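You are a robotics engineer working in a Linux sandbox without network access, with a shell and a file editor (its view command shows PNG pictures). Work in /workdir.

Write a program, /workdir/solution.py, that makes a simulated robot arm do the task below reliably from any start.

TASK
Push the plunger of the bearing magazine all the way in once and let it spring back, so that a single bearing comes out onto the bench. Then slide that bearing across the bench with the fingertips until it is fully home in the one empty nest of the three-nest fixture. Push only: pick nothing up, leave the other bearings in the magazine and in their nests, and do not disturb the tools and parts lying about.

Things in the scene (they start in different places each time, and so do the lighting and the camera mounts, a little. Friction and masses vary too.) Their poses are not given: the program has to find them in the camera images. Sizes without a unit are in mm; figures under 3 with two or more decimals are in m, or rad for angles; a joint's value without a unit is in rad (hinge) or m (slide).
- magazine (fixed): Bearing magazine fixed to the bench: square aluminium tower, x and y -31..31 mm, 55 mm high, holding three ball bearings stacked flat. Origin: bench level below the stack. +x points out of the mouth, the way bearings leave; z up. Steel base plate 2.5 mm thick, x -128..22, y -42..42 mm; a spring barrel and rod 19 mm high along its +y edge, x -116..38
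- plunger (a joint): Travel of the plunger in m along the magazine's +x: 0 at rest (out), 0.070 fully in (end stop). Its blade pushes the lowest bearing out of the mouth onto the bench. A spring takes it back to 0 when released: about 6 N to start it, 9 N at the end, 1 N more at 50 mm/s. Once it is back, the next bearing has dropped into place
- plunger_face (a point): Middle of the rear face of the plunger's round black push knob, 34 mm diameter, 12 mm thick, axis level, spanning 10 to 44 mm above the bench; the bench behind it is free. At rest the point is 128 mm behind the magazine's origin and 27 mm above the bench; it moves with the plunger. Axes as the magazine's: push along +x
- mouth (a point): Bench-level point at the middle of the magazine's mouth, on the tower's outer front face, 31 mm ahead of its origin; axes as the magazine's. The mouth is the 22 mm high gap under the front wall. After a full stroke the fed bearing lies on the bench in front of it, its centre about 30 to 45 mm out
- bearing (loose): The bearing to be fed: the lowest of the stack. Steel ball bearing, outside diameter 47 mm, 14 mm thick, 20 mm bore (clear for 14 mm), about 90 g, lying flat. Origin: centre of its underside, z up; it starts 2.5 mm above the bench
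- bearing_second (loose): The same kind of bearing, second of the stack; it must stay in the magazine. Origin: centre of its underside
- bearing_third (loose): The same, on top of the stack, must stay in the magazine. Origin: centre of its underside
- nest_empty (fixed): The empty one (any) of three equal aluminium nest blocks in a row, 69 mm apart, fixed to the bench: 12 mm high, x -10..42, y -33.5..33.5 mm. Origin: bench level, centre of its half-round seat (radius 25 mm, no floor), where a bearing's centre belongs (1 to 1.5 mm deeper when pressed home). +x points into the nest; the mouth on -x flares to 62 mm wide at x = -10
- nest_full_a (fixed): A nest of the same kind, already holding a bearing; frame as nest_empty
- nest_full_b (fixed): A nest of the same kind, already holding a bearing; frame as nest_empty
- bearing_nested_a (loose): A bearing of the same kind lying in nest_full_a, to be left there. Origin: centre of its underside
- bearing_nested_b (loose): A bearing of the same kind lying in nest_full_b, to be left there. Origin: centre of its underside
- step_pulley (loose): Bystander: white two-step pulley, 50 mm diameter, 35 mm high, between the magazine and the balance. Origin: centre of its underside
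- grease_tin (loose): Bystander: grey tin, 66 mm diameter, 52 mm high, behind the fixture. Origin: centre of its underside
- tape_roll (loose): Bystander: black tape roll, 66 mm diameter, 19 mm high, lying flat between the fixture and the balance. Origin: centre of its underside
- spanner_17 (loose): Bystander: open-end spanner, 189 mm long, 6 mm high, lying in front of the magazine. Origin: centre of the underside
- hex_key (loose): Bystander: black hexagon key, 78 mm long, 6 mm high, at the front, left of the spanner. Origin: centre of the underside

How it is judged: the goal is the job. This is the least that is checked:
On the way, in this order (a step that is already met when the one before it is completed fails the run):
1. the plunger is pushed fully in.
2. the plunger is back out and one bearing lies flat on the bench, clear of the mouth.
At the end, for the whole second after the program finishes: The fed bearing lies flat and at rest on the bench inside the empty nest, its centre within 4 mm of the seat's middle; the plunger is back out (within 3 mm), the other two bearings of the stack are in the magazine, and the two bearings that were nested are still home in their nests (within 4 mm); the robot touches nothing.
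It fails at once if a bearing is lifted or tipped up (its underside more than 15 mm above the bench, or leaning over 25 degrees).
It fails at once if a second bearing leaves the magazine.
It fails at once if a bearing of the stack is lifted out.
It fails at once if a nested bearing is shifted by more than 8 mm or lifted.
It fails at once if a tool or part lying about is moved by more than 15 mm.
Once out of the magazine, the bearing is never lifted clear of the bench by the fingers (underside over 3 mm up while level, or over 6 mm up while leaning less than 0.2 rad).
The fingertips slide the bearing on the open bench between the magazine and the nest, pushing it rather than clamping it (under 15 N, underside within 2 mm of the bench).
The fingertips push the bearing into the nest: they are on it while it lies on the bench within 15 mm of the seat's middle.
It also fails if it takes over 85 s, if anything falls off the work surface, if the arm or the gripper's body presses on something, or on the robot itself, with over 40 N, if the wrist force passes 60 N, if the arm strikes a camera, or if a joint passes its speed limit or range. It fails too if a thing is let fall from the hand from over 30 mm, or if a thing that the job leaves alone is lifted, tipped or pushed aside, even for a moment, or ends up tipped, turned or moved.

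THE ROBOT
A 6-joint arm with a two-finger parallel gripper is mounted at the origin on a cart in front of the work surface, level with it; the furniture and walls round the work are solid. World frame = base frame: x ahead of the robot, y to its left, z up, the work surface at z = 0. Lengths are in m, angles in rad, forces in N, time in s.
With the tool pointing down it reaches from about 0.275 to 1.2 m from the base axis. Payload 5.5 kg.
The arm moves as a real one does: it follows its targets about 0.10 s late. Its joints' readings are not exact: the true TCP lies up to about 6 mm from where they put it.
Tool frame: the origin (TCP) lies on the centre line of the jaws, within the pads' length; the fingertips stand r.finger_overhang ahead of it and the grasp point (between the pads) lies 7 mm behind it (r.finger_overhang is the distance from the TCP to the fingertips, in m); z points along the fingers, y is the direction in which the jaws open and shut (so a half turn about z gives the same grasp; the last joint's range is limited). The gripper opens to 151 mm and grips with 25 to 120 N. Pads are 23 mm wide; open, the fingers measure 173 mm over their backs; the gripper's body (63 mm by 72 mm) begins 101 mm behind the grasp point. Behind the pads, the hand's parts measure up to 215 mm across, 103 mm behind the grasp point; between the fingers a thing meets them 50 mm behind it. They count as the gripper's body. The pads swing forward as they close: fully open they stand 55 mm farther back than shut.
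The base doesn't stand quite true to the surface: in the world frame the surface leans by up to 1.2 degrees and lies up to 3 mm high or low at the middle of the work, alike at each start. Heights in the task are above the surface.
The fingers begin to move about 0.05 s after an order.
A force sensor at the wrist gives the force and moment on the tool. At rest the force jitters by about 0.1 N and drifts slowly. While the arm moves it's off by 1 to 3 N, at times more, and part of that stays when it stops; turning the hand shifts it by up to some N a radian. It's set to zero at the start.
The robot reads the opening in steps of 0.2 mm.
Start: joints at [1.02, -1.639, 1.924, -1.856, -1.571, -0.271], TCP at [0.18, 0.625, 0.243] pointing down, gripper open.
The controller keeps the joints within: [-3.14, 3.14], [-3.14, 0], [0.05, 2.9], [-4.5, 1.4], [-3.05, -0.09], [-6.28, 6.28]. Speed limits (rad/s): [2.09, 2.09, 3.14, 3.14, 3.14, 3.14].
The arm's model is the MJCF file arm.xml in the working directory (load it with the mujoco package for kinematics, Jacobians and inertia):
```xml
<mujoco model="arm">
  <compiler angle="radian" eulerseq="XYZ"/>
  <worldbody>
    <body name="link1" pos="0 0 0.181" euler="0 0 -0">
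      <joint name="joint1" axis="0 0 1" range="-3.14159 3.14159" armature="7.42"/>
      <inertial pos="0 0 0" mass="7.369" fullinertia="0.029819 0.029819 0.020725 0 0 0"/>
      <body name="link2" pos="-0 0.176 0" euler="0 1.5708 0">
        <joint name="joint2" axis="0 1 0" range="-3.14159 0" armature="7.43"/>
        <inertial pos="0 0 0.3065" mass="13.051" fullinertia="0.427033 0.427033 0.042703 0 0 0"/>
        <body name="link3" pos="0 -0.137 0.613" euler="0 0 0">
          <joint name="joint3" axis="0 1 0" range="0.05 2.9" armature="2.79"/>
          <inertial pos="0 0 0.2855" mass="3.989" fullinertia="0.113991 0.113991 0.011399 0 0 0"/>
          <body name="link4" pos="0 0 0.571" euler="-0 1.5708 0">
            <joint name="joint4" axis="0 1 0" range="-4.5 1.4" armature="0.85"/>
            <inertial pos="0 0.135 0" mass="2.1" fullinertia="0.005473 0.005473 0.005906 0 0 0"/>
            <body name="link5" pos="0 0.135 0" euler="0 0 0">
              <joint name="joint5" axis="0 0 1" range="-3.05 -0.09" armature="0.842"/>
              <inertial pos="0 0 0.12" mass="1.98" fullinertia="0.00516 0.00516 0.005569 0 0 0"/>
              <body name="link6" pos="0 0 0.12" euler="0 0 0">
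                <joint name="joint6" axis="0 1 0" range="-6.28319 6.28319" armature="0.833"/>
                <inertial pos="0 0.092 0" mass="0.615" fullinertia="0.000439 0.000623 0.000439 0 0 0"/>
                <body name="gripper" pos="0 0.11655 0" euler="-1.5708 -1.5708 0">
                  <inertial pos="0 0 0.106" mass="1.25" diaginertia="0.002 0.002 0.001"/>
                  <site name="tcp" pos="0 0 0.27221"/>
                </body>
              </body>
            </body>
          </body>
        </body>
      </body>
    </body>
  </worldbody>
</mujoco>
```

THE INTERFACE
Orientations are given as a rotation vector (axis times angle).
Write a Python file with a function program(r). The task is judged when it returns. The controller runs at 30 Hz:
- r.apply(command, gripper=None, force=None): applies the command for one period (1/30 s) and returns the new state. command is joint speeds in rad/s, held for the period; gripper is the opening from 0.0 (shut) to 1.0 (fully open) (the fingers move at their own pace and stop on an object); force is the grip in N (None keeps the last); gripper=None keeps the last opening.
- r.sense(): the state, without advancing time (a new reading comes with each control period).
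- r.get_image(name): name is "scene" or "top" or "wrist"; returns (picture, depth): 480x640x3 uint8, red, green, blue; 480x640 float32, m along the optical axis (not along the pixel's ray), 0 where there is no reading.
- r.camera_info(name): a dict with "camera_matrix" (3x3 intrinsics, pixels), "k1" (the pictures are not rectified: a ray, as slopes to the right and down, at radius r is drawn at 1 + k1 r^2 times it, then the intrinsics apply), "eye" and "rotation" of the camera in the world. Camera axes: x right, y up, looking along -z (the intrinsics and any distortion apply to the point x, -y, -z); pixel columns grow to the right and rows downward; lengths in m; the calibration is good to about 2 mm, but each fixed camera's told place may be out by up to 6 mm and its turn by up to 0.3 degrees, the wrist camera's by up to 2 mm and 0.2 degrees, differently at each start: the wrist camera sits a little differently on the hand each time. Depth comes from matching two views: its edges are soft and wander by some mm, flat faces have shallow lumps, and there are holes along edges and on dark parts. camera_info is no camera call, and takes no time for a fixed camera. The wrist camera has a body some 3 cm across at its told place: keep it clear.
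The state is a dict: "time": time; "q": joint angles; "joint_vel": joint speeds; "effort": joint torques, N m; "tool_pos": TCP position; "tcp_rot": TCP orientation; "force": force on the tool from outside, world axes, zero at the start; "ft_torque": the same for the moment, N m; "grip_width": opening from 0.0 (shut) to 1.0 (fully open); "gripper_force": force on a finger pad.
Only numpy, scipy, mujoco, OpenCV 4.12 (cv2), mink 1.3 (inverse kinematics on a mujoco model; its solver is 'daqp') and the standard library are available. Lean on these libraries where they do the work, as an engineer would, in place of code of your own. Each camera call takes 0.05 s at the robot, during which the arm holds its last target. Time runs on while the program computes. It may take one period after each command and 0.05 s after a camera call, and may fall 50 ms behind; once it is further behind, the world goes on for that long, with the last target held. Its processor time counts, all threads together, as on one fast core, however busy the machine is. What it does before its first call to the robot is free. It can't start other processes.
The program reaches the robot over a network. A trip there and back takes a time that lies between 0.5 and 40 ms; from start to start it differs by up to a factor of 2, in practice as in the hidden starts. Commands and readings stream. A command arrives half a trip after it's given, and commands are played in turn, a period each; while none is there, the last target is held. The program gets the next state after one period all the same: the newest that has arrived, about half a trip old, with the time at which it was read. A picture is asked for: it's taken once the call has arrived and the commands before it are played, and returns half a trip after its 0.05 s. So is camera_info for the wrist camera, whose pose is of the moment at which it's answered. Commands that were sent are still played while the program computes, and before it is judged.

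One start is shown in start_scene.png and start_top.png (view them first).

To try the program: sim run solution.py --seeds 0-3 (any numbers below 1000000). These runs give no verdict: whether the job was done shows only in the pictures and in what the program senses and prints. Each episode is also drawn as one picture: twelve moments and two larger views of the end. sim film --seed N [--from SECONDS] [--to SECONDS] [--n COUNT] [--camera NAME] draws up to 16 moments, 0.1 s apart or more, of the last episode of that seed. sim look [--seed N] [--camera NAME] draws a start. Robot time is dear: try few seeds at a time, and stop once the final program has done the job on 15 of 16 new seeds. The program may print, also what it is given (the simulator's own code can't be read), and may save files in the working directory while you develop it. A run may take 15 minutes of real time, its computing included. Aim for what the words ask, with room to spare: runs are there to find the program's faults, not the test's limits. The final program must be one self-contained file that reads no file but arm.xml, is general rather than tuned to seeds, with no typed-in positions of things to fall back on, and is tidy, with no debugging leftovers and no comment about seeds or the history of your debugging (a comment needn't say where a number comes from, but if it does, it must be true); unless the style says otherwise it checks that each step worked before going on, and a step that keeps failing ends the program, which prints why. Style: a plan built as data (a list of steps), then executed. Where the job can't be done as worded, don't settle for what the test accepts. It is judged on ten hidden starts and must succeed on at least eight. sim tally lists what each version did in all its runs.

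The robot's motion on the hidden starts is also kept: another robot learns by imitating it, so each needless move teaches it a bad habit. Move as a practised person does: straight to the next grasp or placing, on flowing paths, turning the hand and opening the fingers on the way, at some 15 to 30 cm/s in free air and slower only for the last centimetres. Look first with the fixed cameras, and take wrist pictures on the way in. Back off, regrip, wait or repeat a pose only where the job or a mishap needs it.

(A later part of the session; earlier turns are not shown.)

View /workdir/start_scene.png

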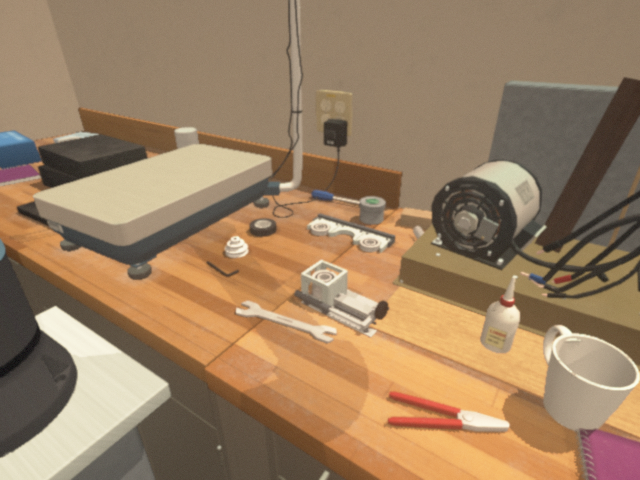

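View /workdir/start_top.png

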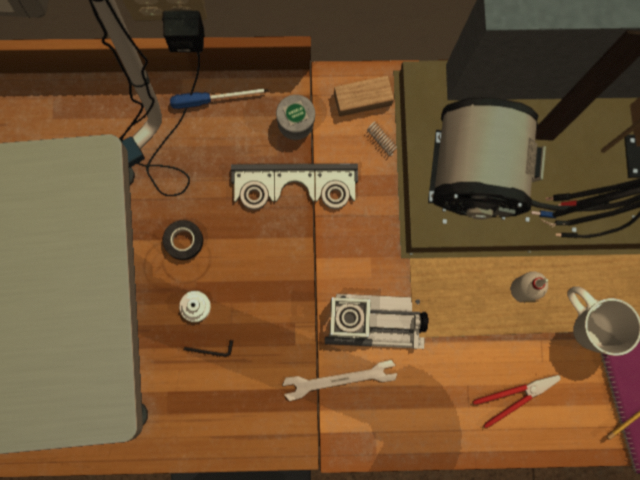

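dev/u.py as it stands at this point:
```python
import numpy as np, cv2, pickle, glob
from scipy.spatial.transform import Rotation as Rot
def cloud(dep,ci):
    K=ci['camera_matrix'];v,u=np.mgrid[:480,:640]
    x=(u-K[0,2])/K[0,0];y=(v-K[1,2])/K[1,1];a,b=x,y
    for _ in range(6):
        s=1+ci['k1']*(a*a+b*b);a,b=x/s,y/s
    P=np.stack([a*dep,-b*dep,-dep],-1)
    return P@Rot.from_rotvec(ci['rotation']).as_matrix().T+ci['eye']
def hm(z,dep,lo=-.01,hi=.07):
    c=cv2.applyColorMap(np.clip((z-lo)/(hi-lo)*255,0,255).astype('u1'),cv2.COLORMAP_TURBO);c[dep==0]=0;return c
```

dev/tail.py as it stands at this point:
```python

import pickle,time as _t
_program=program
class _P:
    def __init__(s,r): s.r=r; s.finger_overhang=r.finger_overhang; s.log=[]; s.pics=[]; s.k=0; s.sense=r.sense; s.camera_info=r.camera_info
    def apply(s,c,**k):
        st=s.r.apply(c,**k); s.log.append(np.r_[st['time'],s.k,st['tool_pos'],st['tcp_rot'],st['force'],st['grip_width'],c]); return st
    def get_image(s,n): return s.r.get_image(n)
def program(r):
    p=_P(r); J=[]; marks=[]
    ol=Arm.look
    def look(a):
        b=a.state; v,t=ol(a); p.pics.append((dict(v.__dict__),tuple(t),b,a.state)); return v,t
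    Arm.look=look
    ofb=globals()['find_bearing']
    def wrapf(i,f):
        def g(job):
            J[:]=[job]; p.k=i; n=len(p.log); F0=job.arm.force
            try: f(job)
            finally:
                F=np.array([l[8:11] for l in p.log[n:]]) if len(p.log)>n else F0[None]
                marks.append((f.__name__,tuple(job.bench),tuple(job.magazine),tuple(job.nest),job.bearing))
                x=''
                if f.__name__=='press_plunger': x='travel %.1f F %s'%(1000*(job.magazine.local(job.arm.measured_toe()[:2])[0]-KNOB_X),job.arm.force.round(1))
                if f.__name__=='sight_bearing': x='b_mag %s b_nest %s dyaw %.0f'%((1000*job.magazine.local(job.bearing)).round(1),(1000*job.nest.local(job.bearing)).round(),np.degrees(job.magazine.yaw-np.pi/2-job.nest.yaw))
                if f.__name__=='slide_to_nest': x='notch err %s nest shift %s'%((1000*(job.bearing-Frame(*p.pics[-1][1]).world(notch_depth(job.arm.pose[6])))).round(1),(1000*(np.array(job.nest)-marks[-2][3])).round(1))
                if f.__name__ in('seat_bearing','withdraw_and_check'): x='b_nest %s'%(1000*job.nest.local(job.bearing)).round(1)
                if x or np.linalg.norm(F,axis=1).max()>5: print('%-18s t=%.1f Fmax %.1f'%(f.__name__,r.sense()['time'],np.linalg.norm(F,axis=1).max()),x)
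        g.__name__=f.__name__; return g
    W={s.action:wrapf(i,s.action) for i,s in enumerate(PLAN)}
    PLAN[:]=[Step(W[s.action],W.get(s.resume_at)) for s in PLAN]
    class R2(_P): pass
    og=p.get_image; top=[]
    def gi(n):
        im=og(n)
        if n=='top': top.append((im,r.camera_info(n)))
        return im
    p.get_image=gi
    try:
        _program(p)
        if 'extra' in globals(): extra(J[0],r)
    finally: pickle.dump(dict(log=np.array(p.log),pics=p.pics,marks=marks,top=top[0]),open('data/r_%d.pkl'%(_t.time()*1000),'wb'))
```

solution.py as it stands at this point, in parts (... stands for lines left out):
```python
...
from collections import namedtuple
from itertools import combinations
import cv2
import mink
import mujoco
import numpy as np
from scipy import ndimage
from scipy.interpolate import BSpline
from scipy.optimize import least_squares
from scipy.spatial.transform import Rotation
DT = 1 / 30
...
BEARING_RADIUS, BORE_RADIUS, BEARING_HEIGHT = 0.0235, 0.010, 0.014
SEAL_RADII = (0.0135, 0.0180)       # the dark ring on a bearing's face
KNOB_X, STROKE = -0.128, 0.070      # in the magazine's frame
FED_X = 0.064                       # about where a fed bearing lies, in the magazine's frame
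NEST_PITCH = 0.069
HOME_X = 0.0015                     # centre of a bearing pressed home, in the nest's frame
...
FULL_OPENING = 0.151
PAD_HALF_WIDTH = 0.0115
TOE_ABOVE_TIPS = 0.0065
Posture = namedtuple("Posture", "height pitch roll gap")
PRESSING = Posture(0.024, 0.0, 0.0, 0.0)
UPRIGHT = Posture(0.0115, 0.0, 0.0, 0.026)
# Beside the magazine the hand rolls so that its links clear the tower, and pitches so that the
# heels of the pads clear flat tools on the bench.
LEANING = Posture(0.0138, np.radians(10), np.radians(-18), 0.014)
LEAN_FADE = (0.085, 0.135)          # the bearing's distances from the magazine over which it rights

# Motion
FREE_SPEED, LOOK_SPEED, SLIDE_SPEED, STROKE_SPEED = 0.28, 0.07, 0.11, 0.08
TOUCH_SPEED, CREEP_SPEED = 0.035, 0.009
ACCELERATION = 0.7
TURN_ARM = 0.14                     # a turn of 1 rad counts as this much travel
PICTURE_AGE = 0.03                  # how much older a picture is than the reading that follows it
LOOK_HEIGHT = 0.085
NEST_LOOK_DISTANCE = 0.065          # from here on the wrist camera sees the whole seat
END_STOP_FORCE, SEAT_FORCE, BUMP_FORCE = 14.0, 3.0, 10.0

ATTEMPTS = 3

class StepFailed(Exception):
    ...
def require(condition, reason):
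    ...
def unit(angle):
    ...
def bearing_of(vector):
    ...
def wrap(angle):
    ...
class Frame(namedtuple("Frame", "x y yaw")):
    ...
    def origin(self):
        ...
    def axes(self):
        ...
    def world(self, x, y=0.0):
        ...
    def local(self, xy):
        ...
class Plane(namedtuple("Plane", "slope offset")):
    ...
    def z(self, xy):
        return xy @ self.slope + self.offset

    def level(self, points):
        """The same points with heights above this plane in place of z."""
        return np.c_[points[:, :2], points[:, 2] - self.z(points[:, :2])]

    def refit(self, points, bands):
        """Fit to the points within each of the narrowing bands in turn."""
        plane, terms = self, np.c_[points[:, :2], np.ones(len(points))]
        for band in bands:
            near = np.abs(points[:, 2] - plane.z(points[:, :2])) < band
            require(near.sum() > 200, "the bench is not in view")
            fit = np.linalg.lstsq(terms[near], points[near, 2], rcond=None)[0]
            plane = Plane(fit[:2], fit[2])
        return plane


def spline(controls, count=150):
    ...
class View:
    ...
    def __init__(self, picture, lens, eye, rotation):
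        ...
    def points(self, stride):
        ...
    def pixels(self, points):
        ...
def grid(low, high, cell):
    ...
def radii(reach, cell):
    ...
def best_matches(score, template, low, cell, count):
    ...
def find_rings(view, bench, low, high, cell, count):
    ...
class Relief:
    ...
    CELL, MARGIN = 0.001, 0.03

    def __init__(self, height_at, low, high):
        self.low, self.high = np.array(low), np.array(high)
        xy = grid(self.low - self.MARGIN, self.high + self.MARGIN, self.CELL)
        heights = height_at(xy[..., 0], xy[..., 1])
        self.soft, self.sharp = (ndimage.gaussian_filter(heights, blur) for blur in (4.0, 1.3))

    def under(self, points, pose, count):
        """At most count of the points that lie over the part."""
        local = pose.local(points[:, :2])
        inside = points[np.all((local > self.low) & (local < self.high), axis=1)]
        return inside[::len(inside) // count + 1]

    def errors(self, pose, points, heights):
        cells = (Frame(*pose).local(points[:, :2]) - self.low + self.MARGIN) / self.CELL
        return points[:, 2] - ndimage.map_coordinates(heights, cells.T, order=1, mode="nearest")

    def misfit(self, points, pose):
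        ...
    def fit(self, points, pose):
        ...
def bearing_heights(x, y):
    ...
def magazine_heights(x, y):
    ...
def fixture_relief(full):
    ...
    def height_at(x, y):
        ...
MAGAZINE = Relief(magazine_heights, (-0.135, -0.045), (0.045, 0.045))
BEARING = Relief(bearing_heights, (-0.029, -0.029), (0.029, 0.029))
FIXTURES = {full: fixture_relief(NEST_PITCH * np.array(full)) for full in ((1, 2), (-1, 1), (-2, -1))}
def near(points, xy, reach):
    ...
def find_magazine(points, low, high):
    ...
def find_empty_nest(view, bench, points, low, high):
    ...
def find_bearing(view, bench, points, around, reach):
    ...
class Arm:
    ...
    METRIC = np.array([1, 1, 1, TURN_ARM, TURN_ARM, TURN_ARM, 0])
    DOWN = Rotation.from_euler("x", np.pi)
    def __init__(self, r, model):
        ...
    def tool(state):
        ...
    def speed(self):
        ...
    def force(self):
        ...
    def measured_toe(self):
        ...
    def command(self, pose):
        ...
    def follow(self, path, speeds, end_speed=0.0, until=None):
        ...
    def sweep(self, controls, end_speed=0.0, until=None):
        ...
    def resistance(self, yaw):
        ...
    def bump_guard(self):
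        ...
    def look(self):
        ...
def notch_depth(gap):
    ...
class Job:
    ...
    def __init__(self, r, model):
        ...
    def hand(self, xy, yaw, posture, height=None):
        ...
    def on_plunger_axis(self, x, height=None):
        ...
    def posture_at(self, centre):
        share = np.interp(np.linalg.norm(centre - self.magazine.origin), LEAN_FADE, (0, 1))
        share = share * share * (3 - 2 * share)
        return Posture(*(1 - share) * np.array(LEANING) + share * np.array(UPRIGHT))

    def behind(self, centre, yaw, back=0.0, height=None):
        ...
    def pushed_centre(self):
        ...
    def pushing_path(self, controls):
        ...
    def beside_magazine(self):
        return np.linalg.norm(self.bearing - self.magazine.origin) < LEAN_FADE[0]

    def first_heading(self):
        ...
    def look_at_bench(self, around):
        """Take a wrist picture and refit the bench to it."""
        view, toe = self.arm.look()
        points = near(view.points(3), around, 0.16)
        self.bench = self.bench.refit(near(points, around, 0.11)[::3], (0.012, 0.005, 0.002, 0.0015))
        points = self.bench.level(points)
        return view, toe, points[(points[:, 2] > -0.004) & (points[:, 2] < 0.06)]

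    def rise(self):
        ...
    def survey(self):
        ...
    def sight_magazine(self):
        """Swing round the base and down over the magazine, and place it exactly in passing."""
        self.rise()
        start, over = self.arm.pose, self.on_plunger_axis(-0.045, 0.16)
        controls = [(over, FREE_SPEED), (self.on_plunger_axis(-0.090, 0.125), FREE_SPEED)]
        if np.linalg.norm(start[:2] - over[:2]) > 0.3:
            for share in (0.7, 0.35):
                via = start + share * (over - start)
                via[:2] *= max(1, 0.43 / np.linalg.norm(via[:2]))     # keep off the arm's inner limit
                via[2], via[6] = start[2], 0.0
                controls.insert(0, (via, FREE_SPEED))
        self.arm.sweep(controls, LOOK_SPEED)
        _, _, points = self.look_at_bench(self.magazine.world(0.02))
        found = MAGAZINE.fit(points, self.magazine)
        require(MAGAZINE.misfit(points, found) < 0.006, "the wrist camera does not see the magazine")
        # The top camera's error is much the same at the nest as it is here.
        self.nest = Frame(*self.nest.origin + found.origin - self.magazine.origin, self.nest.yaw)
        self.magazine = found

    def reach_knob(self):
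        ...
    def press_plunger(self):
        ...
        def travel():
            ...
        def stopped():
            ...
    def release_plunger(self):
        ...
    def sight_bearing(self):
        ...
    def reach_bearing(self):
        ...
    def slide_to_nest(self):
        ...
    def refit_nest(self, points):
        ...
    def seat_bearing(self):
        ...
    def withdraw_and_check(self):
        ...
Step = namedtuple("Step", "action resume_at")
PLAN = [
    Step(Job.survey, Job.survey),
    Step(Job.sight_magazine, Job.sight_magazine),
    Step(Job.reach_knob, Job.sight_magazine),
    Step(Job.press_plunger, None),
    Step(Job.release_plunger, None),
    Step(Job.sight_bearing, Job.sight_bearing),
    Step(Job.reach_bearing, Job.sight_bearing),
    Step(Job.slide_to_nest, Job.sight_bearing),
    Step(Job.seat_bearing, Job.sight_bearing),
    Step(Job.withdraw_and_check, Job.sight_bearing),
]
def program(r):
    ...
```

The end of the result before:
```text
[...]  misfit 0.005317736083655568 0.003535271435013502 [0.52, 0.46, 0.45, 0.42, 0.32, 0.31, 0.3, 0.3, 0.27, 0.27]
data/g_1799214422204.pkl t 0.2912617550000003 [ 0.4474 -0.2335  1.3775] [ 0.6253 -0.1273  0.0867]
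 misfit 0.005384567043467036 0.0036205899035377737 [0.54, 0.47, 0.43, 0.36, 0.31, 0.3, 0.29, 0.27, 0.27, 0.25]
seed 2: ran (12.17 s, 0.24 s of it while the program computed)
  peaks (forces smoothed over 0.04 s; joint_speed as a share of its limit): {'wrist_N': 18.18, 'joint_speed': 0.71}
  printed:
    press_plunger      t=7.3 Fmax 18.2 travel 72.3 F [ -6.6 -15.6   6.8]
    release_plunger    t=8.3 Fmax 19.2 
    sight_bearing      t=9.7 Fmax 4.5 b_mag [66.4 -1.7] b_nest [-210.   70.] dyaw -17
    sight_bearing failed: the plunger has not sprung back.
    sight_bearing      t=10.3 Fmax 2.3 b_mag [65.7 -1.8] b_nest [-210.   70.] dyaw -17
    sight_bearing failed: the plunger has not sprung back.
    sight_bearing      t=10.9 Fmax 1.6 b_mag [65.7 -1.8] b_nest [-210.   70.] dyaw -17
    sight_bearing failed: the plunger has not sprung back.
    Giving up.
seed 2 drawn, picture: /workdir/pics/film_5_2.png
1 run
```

```bash
cd /workdir; cat > dev/show.py <<'E'
import sys; sys.path.insert(0,'.')
from u import *
import solution as S
np.set_printoptions(precision=4,suppress=True,linewidth=200)
d=pickle.load(open(sorted(glob.glob('data/r_*'))[int(sys.argv[1])],'rb'))
ims=[p[0]['colour'][...,::-1] for p in d['pics']][:6]; ims+=[ims[0]*0]*(-len(ims)%2)
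cv2.imwrite('pics/a.png',np.vstack([np.hstack(ims[i:i+2]) for i in range(0,len(ims),2)]))
for m in d['marks']: print(m[0],m[1][0],round(m[1][1],4),np.array(m[2]),np.array(m[3]),m[4])
for p in d['pics']: print(p[2]['time'],p[3]['time'],(p[3]['tool_pos']-p[2]['tool_pos'])*1000)
L=d['log']; v=np.linalg.norm(np.diff(L[:,2:5],axis=0),axis=1)/np.maximum(np.diff(L[:,0]),1e-3)
if len(sys.argv)>2:
  for l,s in list(zip(L[1:],v))[int(sys.argv[2])::2]: print('%.2f %d'%(l[0],l[1]),(l[2:5]*1000).round(1),'v %.0f'%(s*1000),l[8:11].round(1),'%.1f'%(l[11]*151),abs(l[12:]).max().round(2))
E
python dev/show.py -1 110
```

View /workdir/pics/a.png

```text
survey [ 0.0094 -0.0142] 0.0015 [ 0.4324 -0.2299  1.4117] [ 0.6627 -0.2065  0.1326] None
sight_magazine [-0.0149 -0.0357] -0.0042 [ 0.4224 -0.2367  1.4075] [ 0.6527 -0.2133  0.1326] None
reach_knob [-0.0149 -0.0357] -0.0042 [ 0.4224 -0.2367  1.4075] [ 0.6527 -0.2133  0.1326] None
press_plunger [-0.0149 -0.0357] -0.0042 [ 0.4224 -0.2367  1.4075] [ 0.6527 -0.2133  0.1326] None
release_plunger [-0.0149 -0.0357] -0.0042 [ 0.4224 -0.2367  1.4075] [ 0.6527 -0.2133  0.1326] [ 0.4328 -0.1736]
sight_bearing [-0.0027 -0.0196] -0.006 [ 0.4224 -0.2367  1.4075] [ 0.6527 -0.2133  0.1326] [ 0.4349 -0.1715]
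sight_bearing [-0.0021 -0.0177] -0.0063 [ 0.4224 -0.2367  1.4075] [ 0.6527 -0.2133  0.1326] [ 0.4349 -0.1722]
sight_bearing [-0.0011 -0.0177] -0.0062 [ 0.4224 -0.2367  1.4075] [ 0.6527 -0.2133  0.1326] [ 0.4349 -0.1722]
4.1917 4.2417 [-0.6258 -4.4486 -2.9938]
9.675 9.725 [-0.044   2.0703 -3.7542]
10.225 10.2833 [-0.1881  0.1849 -3.981 ]
10.8167 10.8667 [-0.1917  0.0788 -3.4223]
4.03 1 [ 419.8 -294.5  159.2] v 251 [ 1.6 -1.4 -1.1] 0.0 0.27
4.09 1 [ 418.8 -307.8  152.9] v 210 [ 1.1 -2.4 -1.3] 0.0 0.21
4.16 1 [ 417.8 -318.1  147.2] v 165 [-2.3 -0.6  0.2] 0.0 0.15
4.28 2 [ 416.4 -328.3  140.5] v 91 [0.4 0.3 0.1] 0.0 0.14
4.34 2 [ 415.9 -332.2  137.9] v 79 [1.  1.1 0.9] 0.0 0.21
4.41 2 [ 414.5 -338.3  133.6] v 127 [-1.2  0.8  0.5] 0.0 0.28
4.47 2 [ 412.1 -346.8  127.2] v 176 [-1.4  2.4  2.3] 0.0 0.36
4.54 2 [ 408.9 -357.5  118.5] v 224 [-1.3  0.8  1.1] 0.0 0.44
4.61 2 [ 405.1 -369.4  107.7] v 253 [ 0.5 -2.6  2.2] -0.0 0.42
4.67 2 [ 401.5 -380.    95.9] v 238 [-0.4 -1.2  1.5] -0.0 0.4
4.74 2 [ 398.9 -387.5   84.2] v 204 [ 0.5 -2.   1.2] -0.0 0.41
4.81 2 [ 397.4 -391.8   72.4] v 186 [ 1.   0.  -0.6] -0.0 0.41
4.88 2 [ 396.8 -393.3   60.6] v 176 [ 0.8 -1.  -0. ] -0.0 0.34
4.94 2 [ 396.7 -392.9   50. ] v 153 [ 0.1 -0.8 -1.5] -0.0 0.26
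5.01 2 [ 396.8 -391.2   41.5] v 123 [-0.2 -1.8 -2.7] 0.0 0.14
5.08 2 [ 397.3 -387.9   35.8] v 94 [ 0.2 -0.5 -2.3] 0.0 0.08
5.14 2 [ 398.  -383.9   32.8] v 73 [-0.6 -0.4 -1.1] -0.0 0.05
5.21 3 [ 398.6 -380.3   31.7] v 52 [ 0.1 -0.2 -1.3] 0.0 0.04
5.28 3 [ 399.1 -377.6   31.4] v 39 [0.4 0.1 0.2] 0.0 0.04
5.34 3 [ 399.5 -375.3   31.3] v 35 [-0.1  0.1 -0.2] 0.0 0.04
5.41 3 [ 400.  -372.9   31.2] v 37 [-0.8  0.5 -0.2] 0.0 0.06
5.47 3 [ 400.4 -370.4   31.3] v 40 [-1.3 -8.7 -5.7] -0.0 0.09
5.54 3 [ 401.1 -366.4   31.2] v 66 [-2.7 -8.2 -3.3] -0.0 0.1
5.61 3 [ 401.9 -361.7   31.1] v 75 [-2.6 -8.2 -2.4] -0.0 0.1
5.67 3 [ 402.8 -356.6   31. ] v 77 [-2.  -9.8 -2.3] -0.0 0.1
5.74 3 [ 403.7 -351.5   30.9] v 78 [ -2.3 -10.3   0.2] -0.0 0.1
5.81 3 [ 404.6 -346.4   30.8] v 78 [-3.4 -9.5  0.4] -0.0 0.1
5.88 3 [ 405.5 -341.3   30.7] v 78 [ -3.7 -11.2   3.3] 0.0 0.1
5.94 3 [ 406.4 -336.1   30.6] v 78 [ -5.4 -10.5   4.5] 0.0 0.11
6.01 3 [ 407.2 -331.    30.5] v 78 [ -5.8 -10.1   6. ] 0.0 0.11
6.08 3 [ 408.1 -325.9   30.4] v 78 [-7.1 -9.7  9.2] 0.0 0.1
6.14 3 [ 409.  -321.    30.3] v 72 [-7.  -9.1 10. ] 0.0 0.07
6.21 3 [ 409.7 -317.    30.1] v 56 [-6.2 -8.7  9.5] 0.0 0.05
6.28 3 [ 410.2 -314.1   30. ] v 39 [-5.5 -9.8  9.5] 0.0 0.03
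6.34 3 [ 410.5 -312.3   30. ] v 26 [-5.2 -8.3  9.3] 0.0 0.02
6.41 3 [ 410.7 -311.    29.9] v 17 [-5.4 -9.1  9.2] 0.0 0.01
6.47 3 [ 410.9 -310.2   29.9] v 12 [-5.  -8.6  9.7] 0.0 0.01
6.54 3 [ 411.  -309.5   29.9] v 10 [-4.7 -9.2  9.4] 0.0 0.01
6.61 3 [ 411.1 -308.9   29.8] v 9 [-5.3 -9.3  9.3] 0.0 0.01
6.67 3 [ 411.2 -308.3   29.8] v 9 [-5.5 -9.   9.6] 0.0 0.01
6.74 3 [ 411.3 -307.8   29.8] v 9 [-5.  -8.9  9.9] 0.0 0.01
6.81 3 [ 411.4 -307.2   29.8] v 9 [-4.8 -8.9 10.7] 0.0 0.01
6.88 3 [ 411.5 -306.6   29.8] v 9 [-5.3 -9.2 11.1] 0.0 0.01
6.94 3 [ 411.6 -306.    29.8] v 9 [-5.4 -8.8 10.9] 0.0 0.01
7.01 3 [ 411.7 -305.4   29.7] v 10 [-4.8 -9.1  9.8] 0.0 0.01
7.08 3 [ 411.8 -304.8   29.7] v 9 [-5. -9. 10.] 0.0 0.01
7.14 3 [ 411.9 -304.2   29.7] v 9 [-4.6 -9.2 10.6] 0.0 0.01
7.21 3 [ 412.  -303.7   29.7] v 9 [-5.2 -9.  10.6] 0.0 0.01
7.28 3 [ 412.1 -303.2   29.7] v 6 [ -6.2 -13.2   9.7] 0.0 0.01
7.34 4 [ 412.1 -303.1   29.8] v 2 [ -6.9 -17.3   4.6] 0.0 0.04
7.41 4 [ 412.  -303.4   29.8] v 6 [-5.  -8.8  8.5] 0.0 0.08
7.47 4 [ 411.7 -305.1   29.6] v 38 [-2.2 -6.   7.7] 0.0 0.15
7.54 4 [ 410.9 -310.1   29.6] v 87 [-1.8 -4.1  6.4] 0.0 0.18
7.61 4 [ 409.6 -317.3   29.8] v 116 [-0.6 -5.1  4.9] 0.0 0.18
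7.67 4 [ 408.2 -325.4   29.9] v 126 [ 0.4 -5.1  1.2] 0.0 0.17
7.74 4 [ 406.7 -333.8   30.1] v 128 [ 0.3 -4.7 -2.7] -0.0 0.17
7.81 4 [ 405.2 -342.3   30.3] v 129 [-0.4 -4.8 -2.8] -0.0 0.16
7.88 4 [ 403.8 -350.8   30.5] v 130 [ 0.  -4.7 -3.3] -0.0 0.16
7.94 4 [ 402.3 -359.4   30.8] v 131 [-0.9 -4.  -4.1] -0.0 0.16
8.01 4 [ 400.8 -367.9   31.1] v 128 [-0.5 -3.7 -2.4] -0.0 0.12
8.07 4 [ 399.6 -375.2   31.8] v 103 [-0.7 -0.6  0.6] -0.0 0.1
8.14 4 [ 398.7 -380.2   33.7] v 77 [-0.2 -0.9 -0.5] -0.0 0.24
8.21 4 [ 398.  -383.3   38.3] v 92 [-0.9 -0.9 -1.7] -0.0 0.33
8.28 4 [ 397.8 -385.1   46. ] v 126 [-1.  -0.6 -0.7] 0.0 0.31
8.34 5 [ 397.7 -385.9   55. ] v 138 [ 0.2 -0.4  0.4] 0.0 0.27
8.41 5 [ 397.7 -385.    64.3] v 140 [ 1.  -1.4  0.1] 0.2 0.58
8.47 5 [ 397.5 -381.6   73.1] v 142 [ 2.5 -3.6  1.1] 0.6 0.96
8.54 5 [ 396.9 -375.2   80.9] v 158 [ 2.3 -1.1 -0.2] 1.2 1.32
8.61 5 [ 396.2 -365.9   88. ] v 181 [ 0.6 -1.9 -2.2] 1.7 1.57
8.68 5 [ 395.3 -354.3   93.8] v 199 [0.8 0.  1.3] 2.7 1.66
8.74 5 [ 394.4 -341.5   98.2] v 203 [ 2.  -0.2 -1.4] 3.5 1.74
8.81 5 [ 393.5 -328.3  101.6] v 205 [-0.6 -1.3  0.7] 4.2 1.83
8.88 5 [ 392.7 -315.   104.3] v 205 [-0.7 -1.7 -0.3] 5.2 1.91
8.94 5 [ 392.  -301.5  106.3] v 205 [-1.7 -0.1 -0.1] 6.0 1.99
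9.01 5 [ 391.3 -287.9  107.9] v 206 [-3.   0.6  0.7] 6.9 2.07
9.07 5 [ 390.8 -274.2  109.1] v 206 [-1.  -1.7 -0.2] 7.7 2.14
9.14 5 [ 390.4 -260.5  110. ] v 207 [ 1.2 -1.6 -0.3] 8.7 2.19
9.21 5 [ 390.  -246.7  110.4] v 207 [ 1.6  0.2 -2.9] 9.4 2.23
9.28 5 [ 389.8 -232.9  110.3] v 207 [-0.1 -0.7 -1.5] 10.4 2.25
9.34 5 [ 389.8 -219.1  109.7] v 206 [0.6 1.2 2.2] 11.2 2.25
9.41 5 [ 389.9 -205.5  108.4] v 205 [0.3 2.5 1.6] 11.9 1.98
9.47 5 [ 390.1 -192.8  106.3] v 188 [2.  1.3 0.3] 12.7 1.55
9.54 5 [ 390.3 -182.1  103.2] v 160 [ 1.8  0.4 -1.4] 13.3 1.09
9.61 5 [ 390.6 -173.9   99.1] v 130 [ 0.6 -0.8 -0.5] 13.7 0.58
9.68 5 [ 390.8 -168.6   94.1] v 103 [1.4 0.9 0.4] 14.0 0.17
9.79 5 [ 390.6 -165.4   87.4] v 38 [-0.2 -0.6 -0.6] 14.0 0.05
9.86 5 [ 390.5 -164.8   86.3] v 13 [-0.1 -0.1 -1.4] 14.0 0.13
9.93 5 [ 390.6 -164.3   87.5] v 32 [-0.8 -1.  -1.4] 14.0 0.24
9.99 5 [ 391.1 -163.9   91.6] v 69 [-0.9  0.4  0.8] 14.0 0.13
10.06 5 [ 391.9 -163.7   95.9] v 60 [ 0.1 -0.2  2.3] 14.0 0.01
10.12 5 [ 392.5 -163.6   97.8] v 19 [ 0.1 -0.4  1.4] 14.0 0.13
10.19 5 [ 392.9 -163.4   96.2] v 37 [-0.7 -0.7  1.2] 14.0 0.25
10.32 5 [ 392.6 -163.1   88.8] v 60 [-0.2 -0.2 -1.2] 14.0 0.09
10.38 5 [ 392.6 -163.1   86.9] v 26 [-0.4  0.  -0.4] 14.0 0.03
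10.45 5 [ 392.4 -163.1   86.5] v 3 [-0.3 -0.1 -1.1] 14.0 0.14
10.52 5 [ 392.4 -163.1   88.6] v 42 [ 0.2  0.3 -1.3] 14.0 0.21
10.58 5 [ 392.5 -163.3   92.8] v 67 [ 0.3 -0.2  0.1] 14.0 0.1
10.65 5 [ 392.8 -163.6   96.4] v 48 [0.5 0.1 0.3] 14.0 0.02
10.72 5 [ 393.  -163.9   97.6] v 8 [0.1 0.3 1.4] 14.0 0.13
10.78 5 [ 393.  -163.9   95.7] v 41 [-0.2 -0.4  1.5] 14.0 0.24
```

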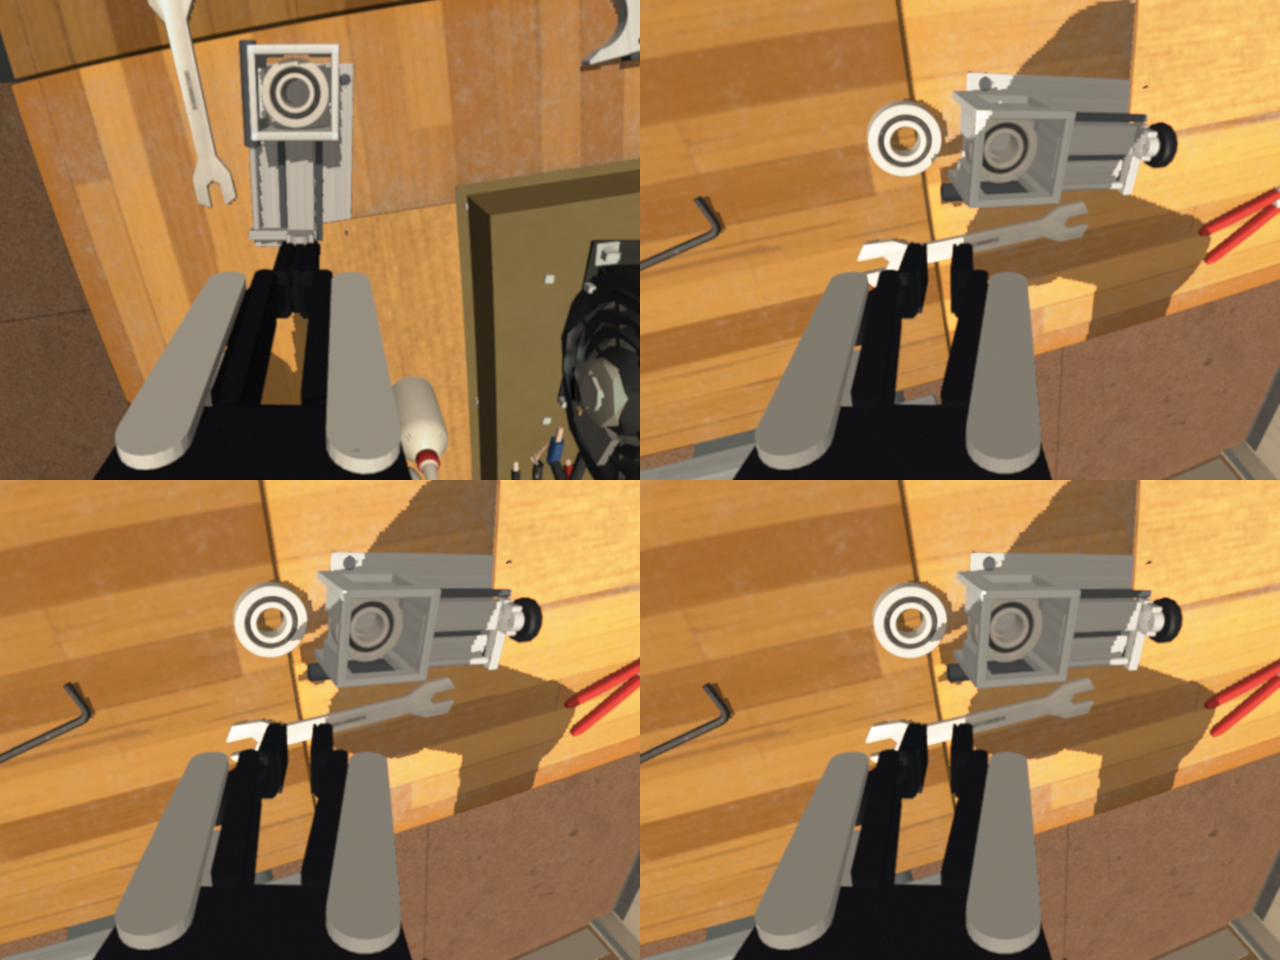

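```bash
cd /workdir; python - <<'E'
s=open('solution.py').read()
s=s.replace('''        points = near(view.points(3), around, 0.16)
        self.bench = self.bench.refit(near(points, around, 0.11)[::3], (0.012, 0.005, 0.002, 0.0015))
''','''        points = near(view.points(3), around, 0.25)
        local = near(points, around, 0.11)[::2]
        local = local[~MAGAZINE.covers(local, self.magazine)]
        self.bench = self.bench.shifted_to(local).refit(local, (0.0025, 0.002, 0.0015, 0.0015))
''')
s=s.replace('''    def refit(self, points, bands):''','''    def shifted_to(self, points):
        """The parallel plane nearby that holds most of the points."""
        counts, edges = np.histogram(self.level(points)[:, 2], np.arange(-0.015, 0.015, 0.0005))
        return Plane(self.slope, self.offset + edges[ndimage.gaussian_filter1d(counts, 2).argmax()])

    def refit(self, points, bands):''')
s=s.replace('''    def under(self, points, pose, count):
        """At most count of the points that lie over the part."""
        local = pose.local(points[:, :2])
        inside = points[np.all((local > self.low) & (local < self.high), axis=1)]
''','''    def covers(self, points, pose):
        local = pose.local(points[:, :2])
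        return np.all((local > self.low) & (local < self.high), axis=1)

    def under(self, points, pose, count):
        """At most count of the points that lie over the part."""
        inside = points[self.covers(points, pose)]
''')
s=s.replace("PICTURE_AGE = 0.03 ","PICTURE_AGE = 0.045").replace("0.28, 0.07, 0.11","0.28, 0.05, 0.11").replace("self.magazine.world(0.02))","self.magazine.origin)")
open('solution.py','w').write(s)
E
cat > dev/extra.py <<'E'
def extra(j,r):
    a=j.arm
    def hold(n=10):
        for _ in range(n): a.command(a.pose)
    b=j.bearing; y=j.nest.yaw
    j.rise(); hold()
    v,_,P=j.look_at_bench(b); b0=find_bearing(v,j.bench,P,b,.03)
    for k in range(2):
        a.sweep([(j.hand(b-.07*unit(y)+[0,.05],y,UPRIGHT,.085),.2)])
        a.sweep([(j.hand(b-.07*unit(y)-[0,.03],y,UPRIGHT,.085),.15)],.15)
        s0=a.state; v,_,P=j.look_at_bench(b); s1=a.state; a.sweep([(a.pose+[0,-.025,0,0,0,0,0],.15)])
        e=find_bearing(v,j.bench,P,b,.03)-b0
        print('timing dt %.3f moved %.1f err'%(s1['time']-s0['time'],1000*(s1['tool_pos']-s0['tool_pos'])[1]),(1000*e).round(1))
    xy=j.magazine.world(.075,-.05); y=j.magazine.yaw-np.pi/2
    for post in (LEANING,):
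        j.bench=Plane(*BENCH2[0])
        a.sweep([(j.hand(xy,y,post,.085),.2)]); a.sweep([(j.hand(xy,y,post),.1)]); hold(6); f=a.force[2]; H=[]
        def u(): H.append((a.measured_toe()[2]-j.bench.z(xy),a.force[2]-f)); return H[-1][1]>2
        a.sweep([(j.hand(xy,y,post,0.),.005)],until=u); print('touch: clearance %.1f'%(1000*(post.height-H[-2][0]))); j.rise()
E
sed -i "s/^                x=''/                x=''\n                if f.__name__=='sight_bearing': BENCH2[:]=[tuple(job.bench)]/; s/^_program=program/_program=program; BENCH2=[]/" dev/tail.py
cat solution.py dev/tail.py dev/extra.py > dev/run.py; sim run dev/run.py --seeds 2-3
```

```text
seed 2: stopped at 17.77 s: the program stopped with an error, or used up its computing time (17.77 s, 0.17 s of it while the program computed)
  peaks (forces smoothed over 0.04 s; joint_speed as a share of its limit): {'wrist_N': 21.21, 'joint_speed': 0.72}
  printed:
    Traceback (most recent call last):
      File "/workdir/dev/run.py", line 724, in program
        if 'extra' in globals(): extra(J[0],r)
                                 ~~~~~^^^^^^^^
      File "/workdir/dev/run.py", line 732, in extra
        v,_,P=j.look_at_bench(b); b0=find_bearing(v,j.bench,P,b,.03)
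                                     ~~~~~~~~~~~~^^^^^^^^^^^^^^^^^^^
      File "/workdir/dev/run.py", line 312, in find_bearing
        require(rings, "no bearing lies flat where one is expected")
        ~~~~~~~^^^^^^^^^^^^^^^^^^^^^^^^^^^^^^^^^^^^^^^^^^^^^^^^^^^^^
      File "/workdir/dev/run.py", line 61, in require
        raise StepFailed(reason)
    program.StepFailed: no bearing lies flat where one is expected
    press_plunger      t=7.0 Fmax 20.4 travel 70.6 F [ -0.8 -16.7 -11.7]
    release_plunger    t=8.0 Fmax 23.2 
    sight_bearing      t=9.4 Fmax 4.0 b_mag [64.2 -1.4] b_nest [-211.   68.] dyaw -17
    slide_to_nest      t=12.3 Fmax 2.4 notch err [ 3.4 -0.4] nest shift [0. 0. 0.]
    slide_to_nest failed: no bearing lies flat where one is expected.
    sight_bearing      t=13.8 Fmax 2.9 b_mag [  45.7 -158.9] b_nest [-66.   4.] dyaw -17
    slide_to_nest      t=14.6 Fmax 1.0 notch err [9.5 0.7] nest shift [0. 0. 0.]
    seat_bearing       t=16.6 Fmax 5.3 b_nest [ 4.4 -0. ]
    Done: the bearing is home, 2.2 mm from the middle of the seat.
    withdraw_and_check t=17.4 Fmax 7.1 b_nest [2.2 0.5]
seed 3: stopped at 19.87 s: the program stopped with an error, or used up its computing time (19.87 s, 0.28 s of it while the program computed)
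  peaks (forces smoothed over 0.04 s; joint_speed as a share of its limit): {'wrist_N': 23.6, 'joint_speed': 0.71}
  printed:
    Traceback (most recent call last):
      File "/workdir/dev/run.py", line 724, in program
        if 'extra' in globals(): extra(J[0],r)
                                 ~~~~~^^^^^^^^
      File "/workdir/dev/run.py", line 732, in extra
        v,_,P=j.look_at_bench(b); b0=find_bearing(v,j.bench,P,b,.03)
                                     ~~~~~~~~~~~~^^^^^^^^^^^^^^^^^^^
      File "/workdir/dev/run.py", line 312, in find_bearing
        require(rings, "no bearing lies flat where one is expected")
        ~~~~~~~^^^^^^^^^^^^^^^^^^^^^^^^^^^^^^^^^^^^^^^^^^^^^^^^^^^^^
      File "/workdir/dev/run.py", line 61, in require
        raise StepFailed(reason)
    program.StepFailed: no bearing lies flat where one is expected
    press_plunger      t=6.9 Fmax 22.8 travel 69.1 F [  4.6 -16.4 -15.2]
    release_plunger    t=7.9 Fmax 26.2 
    sight_bearing      t=9.3 Fmax 3.8 b_mag [63.9 -4.2] b_nest [-221.  -55.] dyaw 5
    slide_to_nest      t=12.4 Fmax 2.6 notch err [3.8 0.8] nest shift [0. 0. 0.]
    slide_to_nest failed: no bearing lies flat where one is expected.
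    sight_bearing      t=13.9 Fmax 2.9 b_mag [ 101.6 -165.1] b_nest [-64.  -3.] dyaw 5
    slide_to_nest      t=14.7 Fmax 1.0 notch err [11.   1.1] nest shift [0. 0. 0.]
    seat_bearing       t=16.9 Fmax 2.3 b_nest [ 7.5 -0. ]
    seat_bearing failed: the back of the seat was not felt.
    sight_bearing      t=18.3 Fmax 2.0 b_mag [  98.4 -236.7] b_nest [ 8. -0.] dyaw 5
    sight_bearing failed: no bearing lies flat where one is expected.
    sight_bearing      t=18.9 Fmax 1.7 b_mag [  98.4 -236.7] b_nest [ 8. -0.] dyaw 5
    sight_bearing failed: no bearing lies flat where one is expected.
    sight_bearing      t=19.5 Fmax 1.9 b_mag [  98.4 -236.7] b_nest [ 8. -0.] dyaw 5
    sight_bearing failed: no bearing lies flat where one is expected.
    Giving up.
seed 2 drawn, picture: /workdir/pics/film_7_2.png
seed 3 drawn, picture: /workdir/pics/film_7_3.png
2 run
```

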